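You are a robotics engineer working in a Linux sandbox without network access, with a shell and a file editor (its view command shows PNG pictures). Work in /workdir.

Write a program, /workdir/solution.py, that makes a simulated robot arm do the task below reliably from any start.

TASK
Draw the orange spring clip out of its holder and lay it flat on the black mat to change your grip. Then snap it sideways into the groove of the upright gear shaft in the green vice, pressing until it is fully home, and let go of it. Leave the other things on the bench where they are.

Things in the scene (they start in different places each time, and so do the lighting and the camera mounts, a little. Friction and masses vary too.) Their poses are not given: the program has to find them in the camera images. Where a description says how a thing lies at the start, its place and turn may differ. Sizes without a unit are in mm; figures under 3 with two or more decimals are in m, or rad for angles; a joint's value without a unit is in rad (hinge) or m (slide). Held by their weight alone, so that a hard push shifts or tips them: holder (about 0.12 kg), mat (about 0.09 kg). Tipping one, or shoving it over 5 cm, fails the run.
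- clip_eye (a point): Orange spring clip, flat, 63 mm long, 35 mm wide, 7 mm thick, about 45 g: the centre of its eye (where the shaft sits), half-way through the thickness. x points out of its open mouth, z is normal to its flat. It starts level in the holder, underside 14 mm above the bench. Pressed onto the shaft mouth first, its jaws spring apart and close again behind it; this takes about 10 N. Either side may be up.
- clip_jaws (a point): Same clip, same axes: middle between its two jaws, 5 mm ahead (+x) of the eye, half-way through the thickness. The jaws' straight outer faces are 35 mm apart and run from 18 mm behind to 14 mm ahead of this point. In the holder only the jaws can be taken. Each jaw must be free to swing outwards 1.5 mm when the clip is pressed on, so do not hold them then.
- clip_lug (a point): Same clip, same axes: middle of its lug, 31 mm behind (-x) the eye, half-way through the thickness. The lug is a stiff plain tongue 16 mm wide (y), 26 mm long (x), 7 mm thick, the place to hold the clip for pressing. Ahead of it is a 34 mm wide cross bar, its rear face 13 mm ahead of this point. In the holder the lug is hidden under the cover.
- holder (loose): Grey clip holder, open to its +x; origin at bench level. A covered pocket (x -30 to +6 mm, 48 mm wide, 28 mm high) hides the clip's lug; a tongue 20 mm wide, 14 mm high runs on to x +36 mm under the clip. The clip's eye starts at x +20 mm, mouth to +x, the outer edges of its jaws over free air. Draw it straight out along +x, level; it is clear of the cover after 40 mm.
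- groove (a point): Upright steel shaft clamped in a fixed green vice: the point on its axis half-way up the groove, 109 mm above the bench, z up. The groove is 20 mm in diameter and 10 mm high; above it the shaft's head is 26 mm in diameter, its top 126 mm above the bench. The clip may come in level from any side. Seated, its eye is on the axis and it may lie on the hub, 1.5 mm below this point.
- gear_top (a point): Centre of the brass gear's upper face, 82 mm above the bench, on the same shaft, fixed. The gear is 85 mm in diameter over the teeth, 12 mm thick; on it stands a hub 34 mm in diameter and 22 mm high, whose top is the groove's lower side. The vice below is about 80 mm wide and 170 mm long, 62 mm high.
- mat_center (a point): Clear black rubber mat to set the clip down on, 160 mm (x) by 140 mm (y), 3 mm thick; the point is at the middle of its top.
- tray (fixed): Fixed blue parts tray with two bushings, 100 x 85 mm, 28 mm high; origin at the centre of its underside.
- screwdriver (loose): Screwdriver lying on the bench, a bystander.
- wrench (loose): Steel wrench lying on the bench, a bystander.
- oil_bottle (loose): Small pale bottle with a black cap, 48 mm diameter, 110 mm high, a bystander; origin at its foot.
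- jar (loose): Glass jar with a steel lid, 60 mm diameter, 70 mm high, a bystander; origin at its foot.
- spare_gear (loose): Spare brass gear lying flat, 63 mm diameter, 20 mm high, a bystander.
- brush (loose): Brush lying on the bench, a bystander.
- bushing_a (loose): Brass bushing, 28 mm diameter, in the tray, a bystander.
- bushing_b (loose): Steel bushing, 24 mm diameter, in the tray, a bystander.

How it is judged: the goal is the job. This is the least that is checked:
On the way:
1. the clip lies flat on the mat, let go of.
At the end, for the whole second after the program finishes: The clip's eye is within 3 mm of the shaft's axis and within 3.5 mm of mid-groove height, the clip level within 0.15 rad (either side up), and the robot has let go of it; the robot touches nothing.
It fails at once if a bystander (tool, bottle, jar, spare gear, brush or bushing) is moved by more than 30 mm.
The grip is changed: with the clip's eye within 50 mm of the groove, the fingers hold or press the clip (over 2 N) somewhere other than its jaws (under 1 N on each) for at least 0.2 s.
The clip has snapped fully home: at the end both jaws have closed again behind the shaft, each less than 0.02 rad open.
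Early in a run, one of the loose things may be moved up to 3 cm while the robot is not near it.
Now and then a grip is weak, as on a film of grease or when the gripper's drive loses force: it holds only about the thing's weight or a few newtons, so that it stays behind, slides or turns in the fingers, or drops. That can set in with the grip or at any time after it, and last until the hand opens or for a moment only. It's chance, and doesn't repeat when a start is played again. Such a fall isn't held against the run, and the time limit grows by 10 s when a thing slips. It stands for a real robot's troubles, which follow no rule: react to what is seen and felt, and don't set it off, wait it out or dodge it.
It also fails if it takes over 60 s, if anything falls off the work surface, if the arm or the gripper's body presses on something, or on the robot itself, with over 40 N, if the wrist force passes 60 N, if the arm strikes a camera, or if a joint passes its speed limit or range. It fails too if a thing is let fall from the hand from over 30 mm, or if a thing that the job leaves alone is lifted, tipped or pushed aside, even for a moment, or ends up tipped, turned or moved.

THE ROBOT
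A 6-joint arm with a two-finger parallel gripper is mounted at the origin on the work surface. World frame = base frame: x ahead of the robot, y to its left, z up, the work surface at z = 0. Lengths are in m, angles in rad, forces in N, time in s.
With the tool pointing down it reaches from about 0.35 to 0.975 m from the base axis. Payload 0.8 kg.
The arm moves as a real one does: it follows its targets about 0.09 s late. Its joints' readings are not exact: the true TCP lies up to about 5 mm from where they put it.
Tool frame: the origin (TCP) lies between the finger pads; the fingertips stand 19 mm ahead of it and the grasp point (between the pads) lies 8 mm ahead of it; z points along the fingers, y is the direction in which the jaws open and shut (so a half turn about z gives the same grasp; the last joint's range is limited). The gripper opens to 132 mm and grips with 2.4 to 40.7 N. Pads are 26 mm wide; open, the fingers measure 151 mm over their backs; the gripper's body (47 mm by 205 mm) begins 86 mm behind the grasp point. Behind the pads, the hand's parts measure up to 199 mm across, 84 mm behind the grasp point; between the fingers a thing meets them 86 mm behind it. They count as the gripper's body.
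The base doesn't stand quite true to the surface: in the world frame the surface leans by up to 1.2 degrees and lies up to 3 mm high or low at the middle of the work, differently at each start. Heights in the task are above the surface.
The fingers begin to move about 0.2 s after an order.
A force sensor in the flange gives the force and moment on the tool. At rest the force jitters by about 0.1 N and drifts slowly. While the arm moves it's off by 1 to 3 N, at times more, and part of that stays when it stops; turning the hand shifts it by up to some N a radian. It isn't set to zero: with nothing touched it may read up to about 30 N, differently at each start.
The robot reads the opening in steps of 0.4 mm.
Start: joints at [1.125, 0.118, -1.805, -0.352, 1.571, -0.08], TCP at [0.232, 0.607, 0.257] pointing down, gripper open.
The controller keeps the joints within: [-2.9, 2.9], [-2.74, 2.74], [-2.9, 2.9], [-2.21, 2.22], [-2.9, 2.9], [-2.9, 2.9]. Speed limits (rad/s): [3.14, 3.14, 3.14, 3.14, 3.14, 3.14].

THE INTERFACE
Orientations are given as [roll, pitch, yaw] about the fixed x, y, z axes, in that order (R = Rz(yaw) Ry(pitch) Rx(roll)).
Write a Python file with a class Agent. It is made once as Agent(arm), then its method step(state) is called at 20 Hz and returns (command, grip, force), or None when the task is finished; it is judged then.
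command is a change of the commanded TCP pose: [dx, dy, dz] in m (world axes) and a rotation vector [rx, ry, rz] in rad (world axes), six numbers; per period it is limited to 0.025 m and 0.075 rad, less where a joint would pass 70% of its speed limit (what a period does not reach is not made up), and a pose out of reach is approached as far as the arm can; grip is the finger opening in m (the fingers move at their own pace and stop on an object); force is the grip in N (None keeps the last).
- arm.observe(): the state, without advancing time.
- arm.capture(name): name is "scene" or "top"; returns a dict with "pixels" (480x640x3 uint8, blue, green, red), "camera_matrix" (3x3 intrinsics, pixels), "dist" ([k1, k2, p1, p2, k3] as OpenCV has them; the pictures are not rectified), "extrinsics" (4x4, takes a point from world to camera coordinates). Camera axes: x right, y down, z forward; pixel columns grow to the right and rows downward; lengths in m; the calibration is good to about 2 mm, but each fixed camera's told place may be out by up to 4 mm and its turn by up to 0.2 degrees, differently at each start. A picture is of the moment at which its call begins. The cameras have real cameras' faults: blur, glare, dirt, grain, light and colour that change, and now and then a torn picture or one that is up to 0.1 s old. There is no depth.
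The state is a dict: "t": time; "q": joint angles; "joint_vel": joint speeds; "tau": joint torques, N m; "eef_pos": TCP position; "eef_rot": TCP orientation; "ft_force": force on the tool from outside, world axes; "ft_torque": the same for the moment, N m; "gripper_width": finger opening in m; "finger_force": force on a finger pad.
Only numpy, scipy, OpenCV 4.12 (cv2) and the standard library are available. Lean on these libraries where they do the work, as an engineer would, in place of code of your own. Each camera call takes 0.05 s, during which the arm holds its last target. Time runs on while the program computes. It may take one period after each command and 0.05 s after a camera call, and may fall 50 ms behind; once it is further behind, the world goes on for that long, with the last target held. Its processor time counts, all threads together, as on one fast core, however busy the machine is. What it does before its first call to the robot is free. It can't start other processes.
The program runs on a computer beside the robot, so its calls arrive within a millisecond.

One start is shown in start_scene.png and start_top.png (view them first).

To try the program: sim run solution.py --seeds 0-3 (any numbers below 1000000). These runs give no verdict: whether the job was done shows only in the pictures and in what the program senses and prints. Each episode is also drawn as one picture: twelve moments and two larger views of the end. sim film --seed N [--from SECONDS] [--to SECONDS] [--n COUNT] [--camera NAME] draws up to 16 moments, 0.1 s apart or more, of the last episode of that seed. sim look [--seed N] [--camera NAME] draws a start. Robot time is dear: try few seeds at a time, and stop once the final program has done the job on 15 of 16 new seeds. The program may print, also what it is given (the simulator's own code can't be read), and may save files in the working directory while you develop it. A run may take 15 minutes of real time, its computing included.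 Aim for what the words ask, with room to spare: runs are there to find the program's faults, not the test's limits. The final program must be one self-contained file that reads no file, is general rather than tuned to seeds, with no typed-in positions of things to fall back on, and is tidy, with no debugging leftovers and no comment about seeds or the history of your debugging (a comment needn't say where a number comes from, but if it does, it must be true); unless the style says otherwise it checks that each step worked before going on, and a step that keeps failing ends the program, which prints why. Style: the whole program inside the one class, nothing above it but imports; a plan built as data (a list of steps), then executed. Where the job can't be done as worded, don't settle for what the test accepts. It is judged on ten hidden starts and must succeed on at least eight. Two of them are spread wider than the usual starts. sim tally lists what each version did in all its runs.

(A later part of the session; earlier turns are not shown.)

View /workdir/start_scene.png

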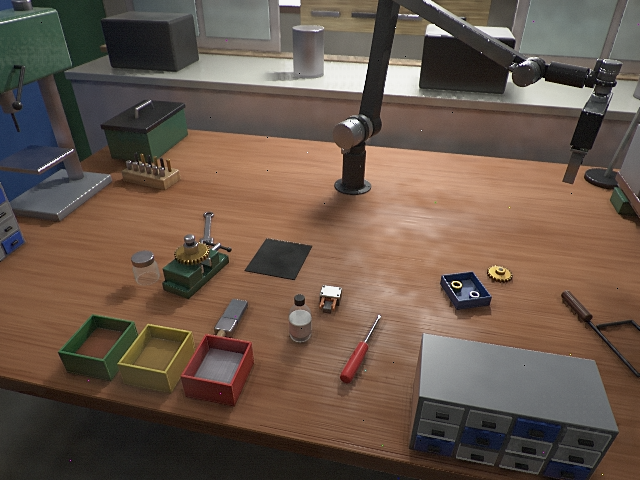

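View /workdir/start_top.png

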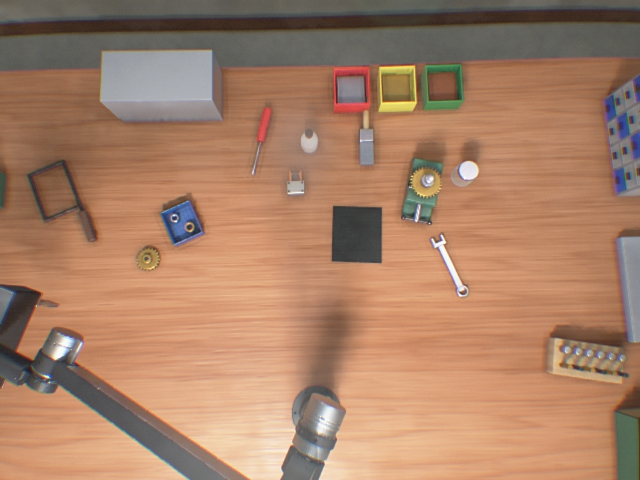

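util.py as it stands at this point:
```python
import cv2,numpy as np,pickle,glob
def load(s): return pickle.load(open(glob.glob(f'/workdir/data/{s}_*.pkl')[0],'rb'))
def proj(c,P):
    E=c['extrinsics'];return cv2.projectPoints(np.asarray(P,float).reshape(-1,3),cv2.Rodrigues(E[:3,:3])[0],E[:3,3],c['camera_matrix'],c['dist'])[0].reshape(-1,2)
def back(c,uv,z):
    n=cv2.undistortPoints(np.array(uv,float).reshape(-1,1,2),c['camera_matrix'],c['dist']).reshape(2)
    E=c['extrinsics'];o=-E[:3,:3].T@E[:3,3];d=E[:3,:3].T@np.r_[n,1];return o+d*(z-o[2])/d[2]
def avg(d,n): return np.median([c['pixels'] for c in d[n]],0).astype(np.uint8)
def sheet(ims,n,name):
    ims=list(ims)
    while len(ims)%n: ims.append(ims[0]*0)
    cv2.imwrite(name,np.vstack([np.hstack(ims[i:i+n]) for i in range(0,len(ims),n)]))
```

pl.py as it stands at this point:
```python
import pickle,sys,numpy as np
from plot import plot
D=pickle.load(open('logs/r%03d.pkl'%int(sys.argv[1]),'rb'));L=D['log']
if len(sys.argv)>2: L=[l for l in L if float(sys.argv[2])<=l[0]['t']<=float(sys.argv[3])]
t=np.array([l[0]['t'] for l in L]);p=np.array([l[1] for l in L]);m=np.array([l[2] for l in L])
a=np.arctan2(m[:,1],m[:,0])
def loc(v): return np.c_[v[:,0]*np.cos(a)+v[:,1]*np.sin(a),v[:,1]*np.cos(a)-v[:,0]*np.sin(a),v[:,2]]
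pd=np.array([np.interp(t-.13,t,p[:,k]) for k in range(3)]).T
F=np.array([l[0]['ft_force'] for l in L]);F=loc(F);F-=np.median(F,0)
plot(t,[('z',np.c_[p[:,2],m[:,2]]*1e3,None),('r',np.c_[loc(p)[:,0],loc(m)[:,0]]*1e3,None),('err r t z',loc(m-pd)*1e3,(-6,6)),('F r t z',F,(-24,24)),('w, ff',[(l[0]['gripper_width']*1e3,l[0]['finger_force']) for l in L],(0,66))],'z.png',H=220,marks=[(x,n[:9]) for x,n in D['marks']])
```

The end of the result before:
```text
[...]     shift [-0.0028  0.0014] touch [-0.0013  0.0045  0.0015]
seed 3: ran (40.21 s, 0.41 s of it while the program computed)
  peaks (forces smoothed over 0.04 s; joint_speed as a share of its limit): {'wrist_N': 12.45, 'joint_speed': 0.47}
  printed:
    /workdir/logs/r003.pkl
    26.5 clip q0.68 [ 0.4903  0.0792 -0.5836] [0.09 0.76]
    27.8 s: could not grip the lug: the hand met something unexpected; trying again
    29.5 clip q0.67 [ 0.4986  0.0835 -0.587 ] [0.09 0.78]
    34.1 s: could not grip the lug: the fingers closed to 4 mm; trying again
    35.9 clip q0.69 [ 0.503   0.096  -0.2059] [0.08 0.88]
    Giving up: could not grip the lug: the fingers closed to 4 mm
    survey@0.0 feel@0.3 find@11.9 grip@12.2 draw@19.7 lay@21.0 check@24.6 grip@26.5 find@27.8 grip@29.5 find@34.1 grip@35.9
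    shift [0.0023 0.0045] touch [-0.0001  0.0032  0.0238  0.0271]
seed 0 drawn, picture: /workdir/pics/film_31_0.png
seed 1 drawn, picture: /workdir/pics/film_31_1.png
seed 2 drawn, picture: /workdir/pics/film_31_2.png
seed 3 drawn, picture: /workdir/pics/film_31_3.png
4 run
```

```bash
cd /workdir; cat > shots.py <<'E'
import pickle,sys,numpy as np,cv2
from util import proj,sheet
o=[]
for n in sys.argv[1:]:
    D=pickle.load(open('logs/r%03d.pkl'%int(n),'rb'));V=D['vars'];S=D['shots']
    H=[*V['holder'][:2],.02];M=[*V['mat'][:2],0]
    for k,P,r in ((1,H,20),(2,H,20),(2,M,40),(-1,H,20),(-1,M,40),(-1,V['shaft'],22)):
        t,sh=S[k][:2]
        x,y=proj(sh,P)[0].astype(int);im=cv2.resize(sh['pixels'][y-r:y+r,x-r:x+r],(240,240),interpolation=cv2.INTER_CUBIC).clip(0,255).astype('u1')
        cv2.putText(im,'%s %.1f'%(n,t),(0,14),0,.5,(255,0,0));o.append(im)
sheet(o,6,'z1.png')
E
python3 shots.py 0 1 3 4; python3 pl.py 1 11 24; mv z.png z0.png;  python3 pl.py 3 12 28; mv z.png z2.png; python3 pl.py 2 0 8
```

View /workdir/z1.png

View /workdir/z0.png

View /workdir/z2.png

View /workdir/z.png

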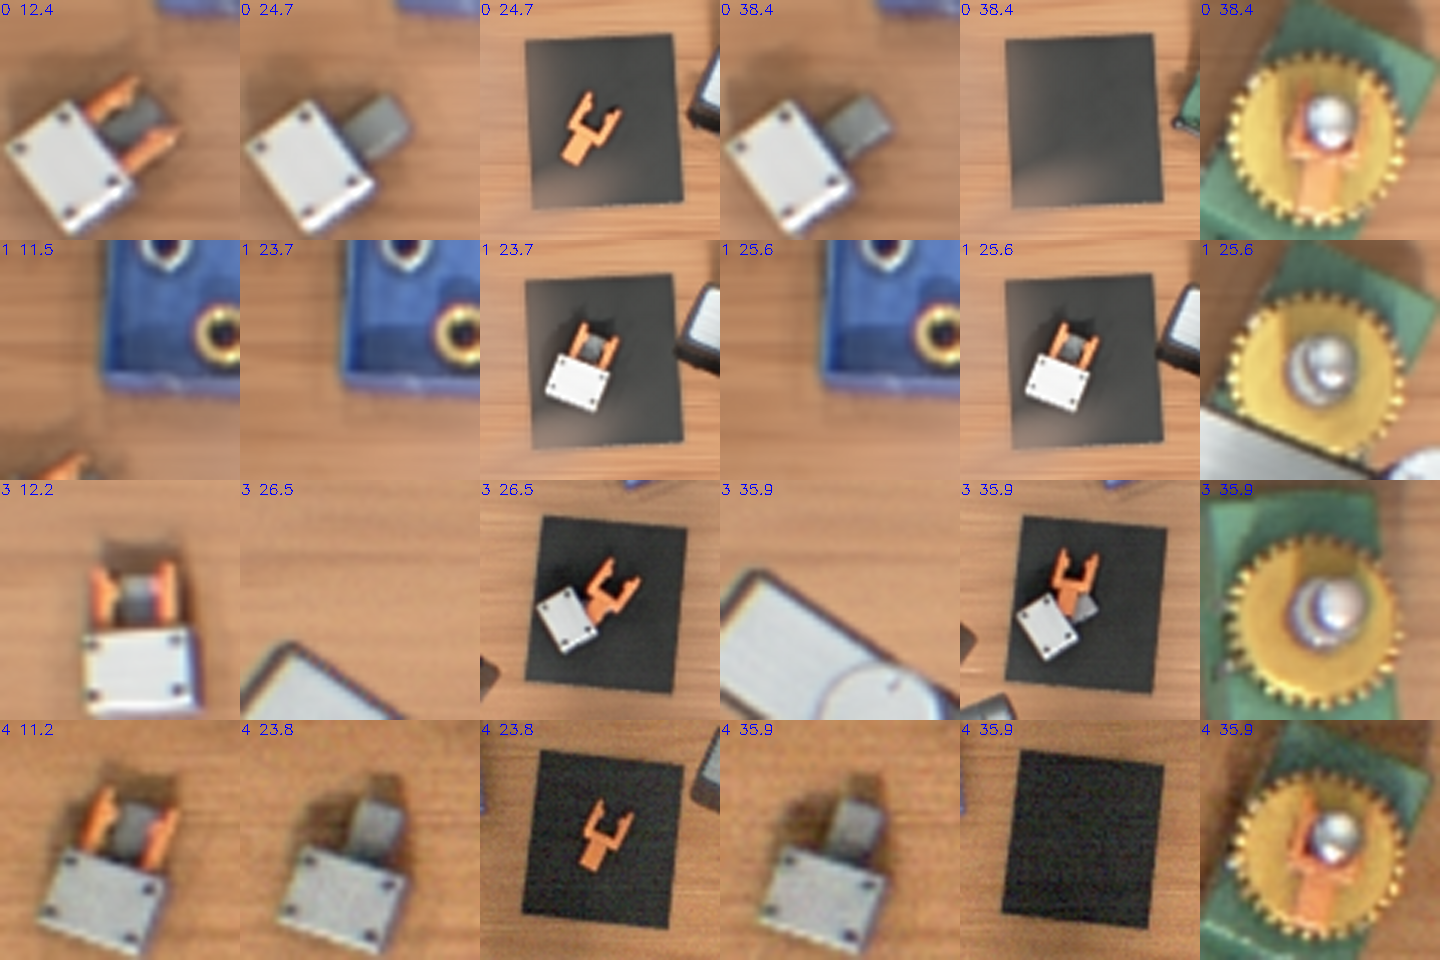

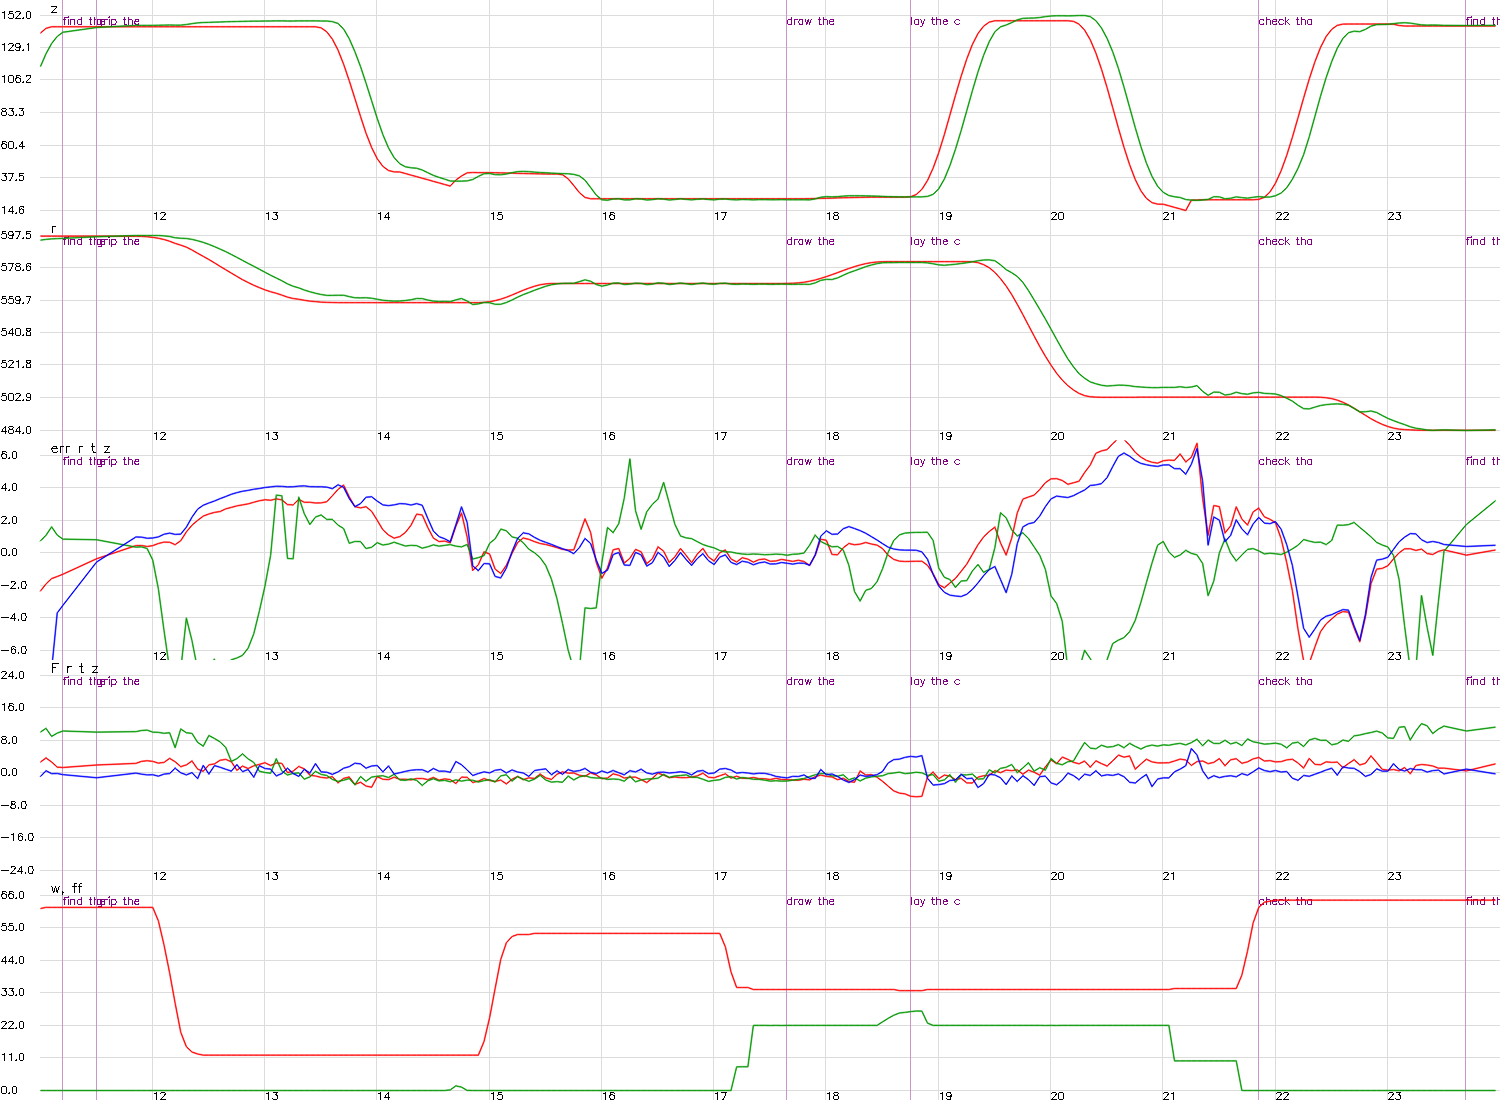

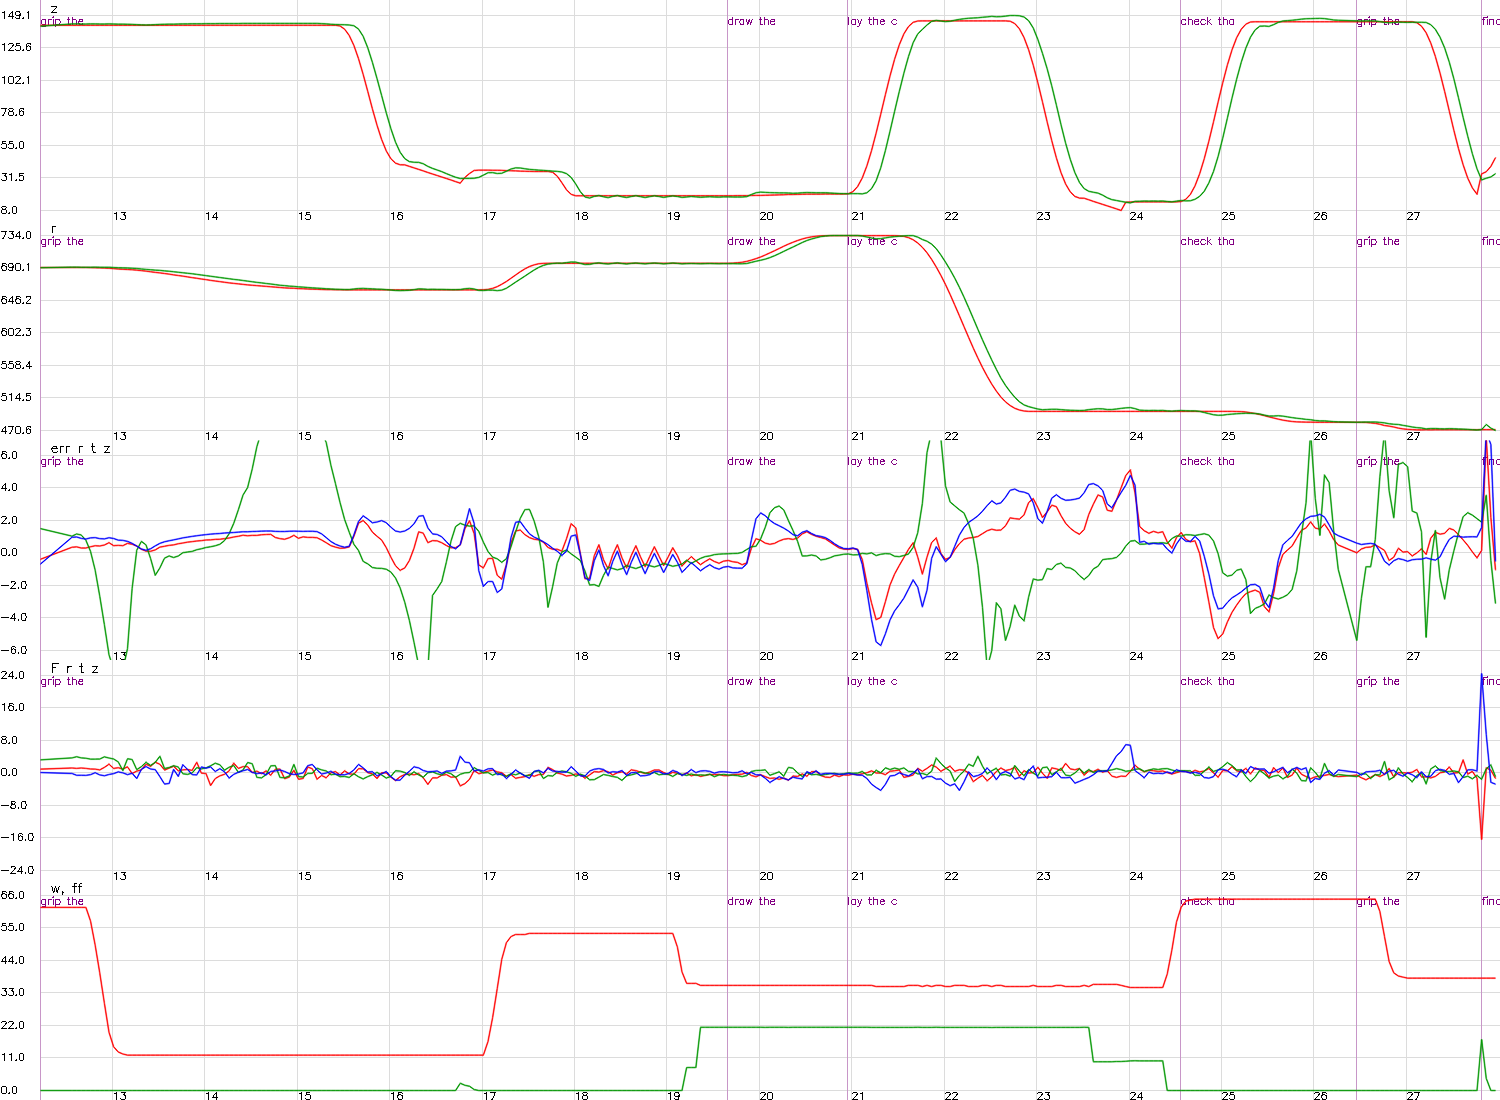

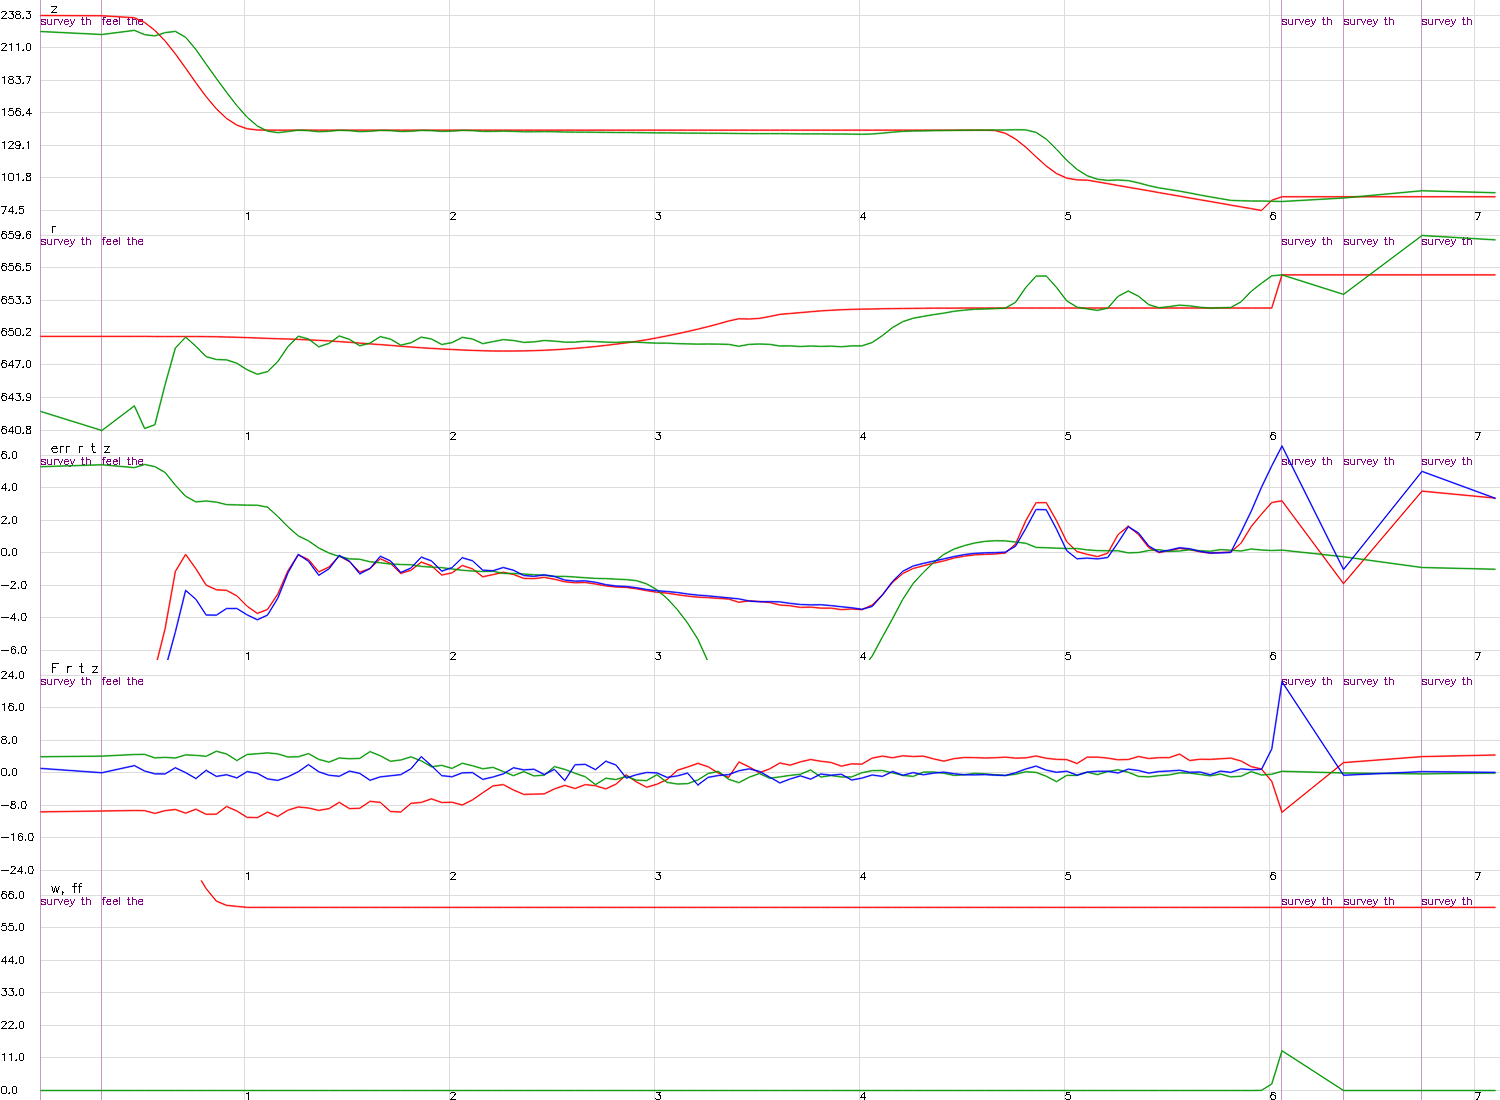

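```bash
cd /workdir; sim film --seed 0 --from 16.8 --to 19.2 --n 12 --camera scene; sim film --seed 0 --from 17 --to 17.1 --n 1 --camera close;  python3 -c "
import pickle,numpy as np
np.set_printoptions(precision=1,suppress=True,linewidth=200,floatmode='fixed')
for n,t0 in((0,17.4),(1,17.0),(3,19.0),(4,16.6)):
  D=pickle.load(open('logs/r%03d.pkl'%n,'rb'));L=[l for l in D['log'] if t0<=l[0]['t']<t0+1.95];y=L[0][3];R=np.array([[np.cos(y),np.sin(y),0],[-np.sin(y),np.cos(y),0],[0,0,1]]);print(n,y)
  F0=np.mean([l[0]['ft_force'] for l in L[:3]],0)
  for l in L[::2]: print('%.2f'%l[0]['t'],R@(l[2]-L[0][2])*1e3,((l[0]['eef_rot']-[np.pi,0,y]+np.pi)%(2*np.pi)-np.pi)*1e3,R@(l[0]['ft_force']-F0),'%.1f'%(l[0]['gripper_width']*1e3),R@(l[0]['ft_torque']-L[0][0]['ft_torque'])*100)
"
```

```text
picture: /workdir/pics/part_0_0.png
0 -0.8657638792592448
17.43 [0.0 0.0 0.0] [-2.1  0.1 -5.1] [-0.1 -0.2  0.1] 53.2 [0.0 0.0 0.0]
17.53 [ 1.7 -0.1  0.5] [-1.6 -2.3 -7.1] [-0.0 -0.0 -0.2] 48.6 [ 0.3  1.0 -0.3]
17.63 [ 1.6 -0.5  0.1] [-1.9  0.9 -9.1] [-0.8  0.1 -0.7] 35.6 [-2.7  4.2  1.3]
17.73 [ 1.6 -0.5  0.0] [-1.1  2.4 -9.6] [-0.9  0.0 -0.3] 35.6 [-0.8  3.2  0.2]
17.83 [ 1.8 -0.6  0.0] [ -1.0   2.6 -10.0] [-1.3  0.2 -0.0] 33.4 [0.3 4.7 1.2]
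17.93 [ 1.9 -0.6  0.1] [ -1.0   2.6 -10.1] [-1.1  0.4  0.2] 33.4 [2.4 3.0 1.2]
18.03 [ 1.9 -0.6  0.0] [ -1.1   2.5 -10.1] [-0.9  0.3  0.2] 33.4 [2.5 3.6 1.7]
18.13 [ 1.9 -0.6  0.0] [ -1.2   2.6 -10.1] [-1.1  0.3  0.2] 33.4 [3.6 4.0 2.1]
18.23 [ 1.9 -0.7 -0.0] [ -1.3   3.6 -10.2] [-0.9 -0.2  0.2] 33.4 [2.7 6.9 0.9]
18.33 [ 3.8 -0.9  0.4] [-2.4  3.1 -9.7] [0.1 0.2 0.5] 33.4 [2.5 1.7 0.2]
18.43 [ 7.0 -0.5  1.6] [-0.5  2.6 -9.5] [-1.0 -0.0  1.3] 33.4 [3.2 3.0 0.5]
18.53 [11.4 -0.1  2.3] [ 0.7  1.9 -9.3] [-0.9  0.6  1.4] 33.4 [5.7 3.7 1.1]
18.63 [16.7 -0.1  2.3] [ 0.8  1.5 -9.4] [-1.7  0.9 -0.6] 33.4 [3.1 3.8 1.5]
18.73 [22.3  0.1  2.3] [ 0.9  1.2 -9.5] [-1.4  0.5  0.3] 33.4 [1.3 5.3 0.9]
18.83 [27.9  0.1  2.2] [ 0.6  0.8 -9.6] [-1.9  1.3  0.5] 33.4 [3.2 3.2 0.7]
18.93 [33.3 -0.1  2.2] [-0.4 -0.9 -9.7] [-0.3  1.4  0.1] 33.4 [ 3.2 -0.5  0.2]
19.03 [37.2 -0.2  2.1] [-0.7  0.8 -4.1] [-1.2 -0.1  1.0] 33.4 [-11.0  10.7   1.2]
19.13 [37.4 -0.0  1.8] [ 1.7  8.9 -0.9] [-3.9 -3.6  5.9] 33.4 [-74.2  64.6   4.0]
19.23 [37.4  0.1  1.7] [ 2.6 12.3  0.4] [-6.4 -5.3  8.6] 33.4 [-107.9   98.0    7.3]
19.33 [37.4 -0.1  2.0] [ 1.6 13.7  0.9] [-4.0 -2.0  1.8] 33.4 [-39.7  59.7   4.7]
1 -0.8661518153962321
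17.00 [0.0 0.0 0.0] [-0.8  1.7 -0.1] [ 0.1 -0.6 -0.7] 53.2 [0.0 0.0 0.0]
17.10 [0.5 0.5 0.6] [ 0.8  0.7 -0.3] [-0.2  0.6  0.4] 48.6 [ 5.5 -0.5  1.5]
17.20 [ 0.3 -0.2 -0.0] [-1.3  1.2 -0.4] [-0.1 -0.1 -0.7] 34.8 [3.3 0.6 1.4]
17.30 [ 0.4 -0.0  0.1] [-1.0  0.8 -0.5] [-0.4 -0.5 -0.7] 34.8 [ 3.2 -1.1  1.3]
17.40 [ 0.4 -0.1  0.1] [-1.1  0.8 -0.4] [-0.2 -0.7 -0.8] 34.1 [ 1.3 -1.2  1.9]
17.50 [ 0.4 -0.2  0.0] [-1.4  0.9 -0.5] [ 0.1 -1.0 -1.1] 34.1 [-0.9 -2.5  2.0]
17.60 [ 0.4 -0.0  0.1] [-1.1  0.9 -0.5] [ 0.1 -1.0 -1.7] 34.1 [ 0.4 -1.4  2.1]
17.70 [ 0.4 -0.2  0.0] [-1.4  0.9 -0.4] [-0.1 -1.1 -1.5] 34.1 [-1.9 -1.0  0.9]
17.80 [ 0.4 -0.1  0.1] [-1.5  0.8  0.0] [-0.5 -0.7 -1.2] 34.1 [-0.3 -0.2  1.9]
17.90 [0.8 0.6 0.6] [-0.1  4.5  0.6] [-1.1  0.2 -2.0] 34.1 [0.1 2.9 2.4]
18.00 [4.8 1.3 2.2] [1.1 1.5 0.8] [-1.3  0.3 -1.1] 34.1 [ 5.0 -1.1  2.0]
18.10 [9.6 0.4 2.2] [0.0 1.1 0.9] [-1.0 -0.8 -1.5] 34.1 [0.4 2.0 2.4]
18.20 [17.1  0.6  2.9] [-0.1 -3.6  0.4] [-0.3 -1.6 -3.0] 34.1 [ 1.0 -1.5  1.2]
18.30 [25.4 -0.3  2.9] [ -3.6 -10.1  -0.4] [ 1.0  0.5 -1.2] 34.1 [ 0.4 -6.2  2.7]
18.40 [30.3 -0.0  2.7] [-2.1 -6.3 -1.0] [-0.2 -0.0 -1.3] 34.1 [ 0.2 -4.7  3.1]
18.50 [33.0  0.2  2.4] [-1.0 -1.5  3.0] [-1.1 -1.5 -0.3] 34.1 [-15.9  10.7   1.9]
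18.60 [33.1  0.3  2.1] [-0.4  1.4  7.1] [-2.6 -3.3  2.6] 34.1 [-55.3  30.7   2.1]
18.70 [33.1  0.4  2.1] [0.2 3.0 6.0] [-2.8 -4.1  3.2] 33.8 [-68.9  39.2   4.0]
18.80 [33.1  0.4  2.1] [0.2 3.3 4.8] [-3.4 -4.6  3.2] 33.8 [-78.1  45.5   3.9]
18.90 [33.0  0.2  2.4] [-0.8  4.2  4.2] [-0.7 -0.4 -2.0] 34.1 [-10.3   4.7   3.2]
3 0.19184640290768318
19.01 [0.0 0.0 0.0] [-0.4  0.6 -1.0] [-0.3  0.0 -0.4] 53.2 [0.0 0.0 0.0]
19.11 [ 0.1 -0.0  0.1] [-0.5  0.4 -1.0] [-0.1  0.3  0.0] 48.6 [ 0.3 -0.5 -1.3]
19.21 [-0.3  0.2 -0.2] [ 0.2  1.9 -1.7] [ 0.1 -0.1 -0.3] 36.3 [0.6 1.8 0.2]
19.31 [-0.3  0.1 -0.2] [-1.5  1.2 -1.1] [-0.3 -0.2 -0.1] 36.3 [-0.2 -0.2 -2.3]
19.41 [-0.4  0.4 -0.2] [-1.5  1.3 -0.7] [-0.4 -0.3  0.3] 35.6 [-0.1 -1.8 -1.6]
19.51 [-0.5  0.5 -0.2] [-1.5  1.3 -0.6] [-0.1 -0.5 -0.3] 35.6 [ 1.6  0.3 -2.8]
19.61 [-0.5  0.5 -0.2] [-1.5  1.2 -0.5] [-0.5 -0.1  0.1] 35.6 [-0.8  1.1 -0.7]
19.71 [-0.5  0.5 -0.2] [-1.5  1.4 -0.4] [-0.2 -0.2 -0.2] 35.6 [ 1.0 -0.6 -2.5]
19.81 [-0.6  0.5 -0.3] [-1.6  2.0 -0.1] [-0.0 -0.5  0.3] 35.6 [-0.9  0.5 -1.3]
19.91 [1.1 1.2 1.5] [-0.7  0.7  0.5] [-0.8  0.6 -0.1] 35.6 [-0.9 -0.2  0.1]
20.01 [3.9 1.9 3.2] [-0.8 -1.6  1.8] [-0.7  0.9 -0.7] 35.6 [-1.7 -0.1 -0.3]
20.11 [7.2 3.3 2.9] [ 0.6 -0.6  3.5] [-1.1 -0.6 -2.5] 35.6 [ 1.5  2.3 -2.5]
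20.21 [12.8  3.7  2.7] [ 0.3 -1.0  4.2] [-1.6  0.1 -1.2] 35.6 [-0.7 -0.6 -1.4]
20.31 [19.6  2.9  2.6] [-0.2 -1.3  3.2] [-2.2  1.1 -1.9] 35.6 [-1.0  0.3 -0.2]
20.41 [26.5  1.8  2.5] [ 0.8 -1.0  0.9] [-0.9  0.1 -1.5] 35.6 [-0.5  0.7 -0.2]
20.51 [32.8  1.1  3.0] [ 0.9 -2.2 -0.2] [-0.9  0.2  0.1] 35.6 [ 1.5 -1.8 -0.5]
20.61 [36.9  1.0  2.8] [ 0.9 -1.6 -0.4] [0.3 0.2 0.2] 35.6 [-0.4 -1.3 -0.9]
20.71 [39.6  0.7  2.8] [ 0.7 -1.5 -0.6] [-0.9 -0.4 -0.3] 35.6 [ 0.4 -2.7 -1.1]
20.81 [40.3  0.8  2.4] [ 0.5 -0.7 -0.4] [-0.6  0.1 -0.5] 35.6 [ 0.1 -0.6 -1.6]
20.91 [40.2  0.8  2.1] [ 0.4 -0.0 -0.2] [-0.5  0.0 -0.5] 35.6 [-0.1 -0.5 -2.3]
4 -0.25593869857531343
16.60 [0.0 0.0 0.0] [2.1 0.6 0.9] [-0.1  0.1  0.4] 53.2 [0.0 0.0 0.0]
16.70 [-1.1 -0.1 -0.7] [0.3 2.2 2.4] [-0.1 -0.2 -0.4] 40.1 [-3.1  2.7  0.2]
16.80 [-0.5 -0.1 -0.4] [-0.5  0.3  2.5] [-0.2 -0.5 -1.0] 34.5 [ 1.4 -2.2 -0.1]
16.90 [-0.4 -0.5 -0.4] [-2.2 -0.7  2.8] [-0.2 -0.6  0.3] 34.1 [-0.6 -0.6 -0.9]
17.00 [-0.7 -0.4 -0.6] [-1.3  0.5  2.9] [ 0.3 -0.6 -0.9] 34.1 [-0.1  1.9 -0.0]
17.10 [-0.6 -0.3 -0.5] [-1.2  0.3  2.8] [ 0.1  0.0 -0.9] 34.1 [ 0.8 -0.9  0.2]
17.20 [-0.7 -0.3 -0.5] [-1.1  0.5  2.8] [ 0.1 -0.2 -1.0] 34.1 [ 0.8  0.0 -0.8]
17.30 [-0.7 -0.3 -0.5] [-0.8  0.7  2.7] [-0.2 -0.2 -1.0] 34.1 [ 0.6 -0.0 -0.1]
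17.40 [-0.3 -0.5 -0.5] [-0.2  2.1  1.4] [-0.6 -0.1 -1.5] 34.1 [-1.4  2.6 -0.9]
17.50 [2.8 0.1 1.2] [ 1.7 -0.7  1.0] [ 0.6 -0.2 -1.6] 34.1 [ 2.2 -1.0 -0.8]
17.60 [ 5.8 -0.4  0.8] [0.8 0.9 0.5] [ 0.5 -0.1 -0.2] 34.1 [-1.8  0.8  1.3]
17.70 [11.0 -0.5  0.9] [0.9 0.6 0.1] [ 0.1 -0.3 -1.2] 34.1 [-0.5  1.2  0.1]
17.80 [17.5 -0.4  1.2] [ 1.2 -0.2 -0.2] [-0.8 -0.6 -0.2] 34.1 [-0.6 -2.1 -1.9]
17.90 [23.9 -0.5  1.2] [ 1.0 -0.0 -0.3] [-0.7 -0.3 -0.7] 34.1 [-1.6 -1.5 -0.5]
18.00 [30.0 -0.6  1.3] [ 0.9 -0.1 -0.5] [-0.0  0.1 -0.5] 34.1 [-1.7 -1.7  0.7]
18.10 [35.1 -0.8  1.4] [ 0.0 -0.6 -0.5] [-0.3  0.8 -0.7] 34.1 [-1.7 -1.1 -1.4]
18.20 [38.6 -1.1  1.4] [-1.1 -1.1 -0.4] [0.3 0.3 0.2] 34.1 [-1.8 -2.5 -1.1]
18.30 [40.4 -1.3  1.4] [-1.9 -1.4 -0.3] [-0.2  0.9  0.1] 34.1 [-3.4 -0.2 -0.5]
18.40 [40.8 -1.2  1.3] [-1.8 -1.1 -0.1] [-0.3  0.9 -0.2] 34.1 [-0.8 -1.0 -1.9]
18.50 [40.6 -1.0  1.2] [-1.1 -0.4  0.1] [-0.7  1.1 -0.3] 34.1 [-1.6  0.6 -0.8]
refused: cameras: scene, top
```

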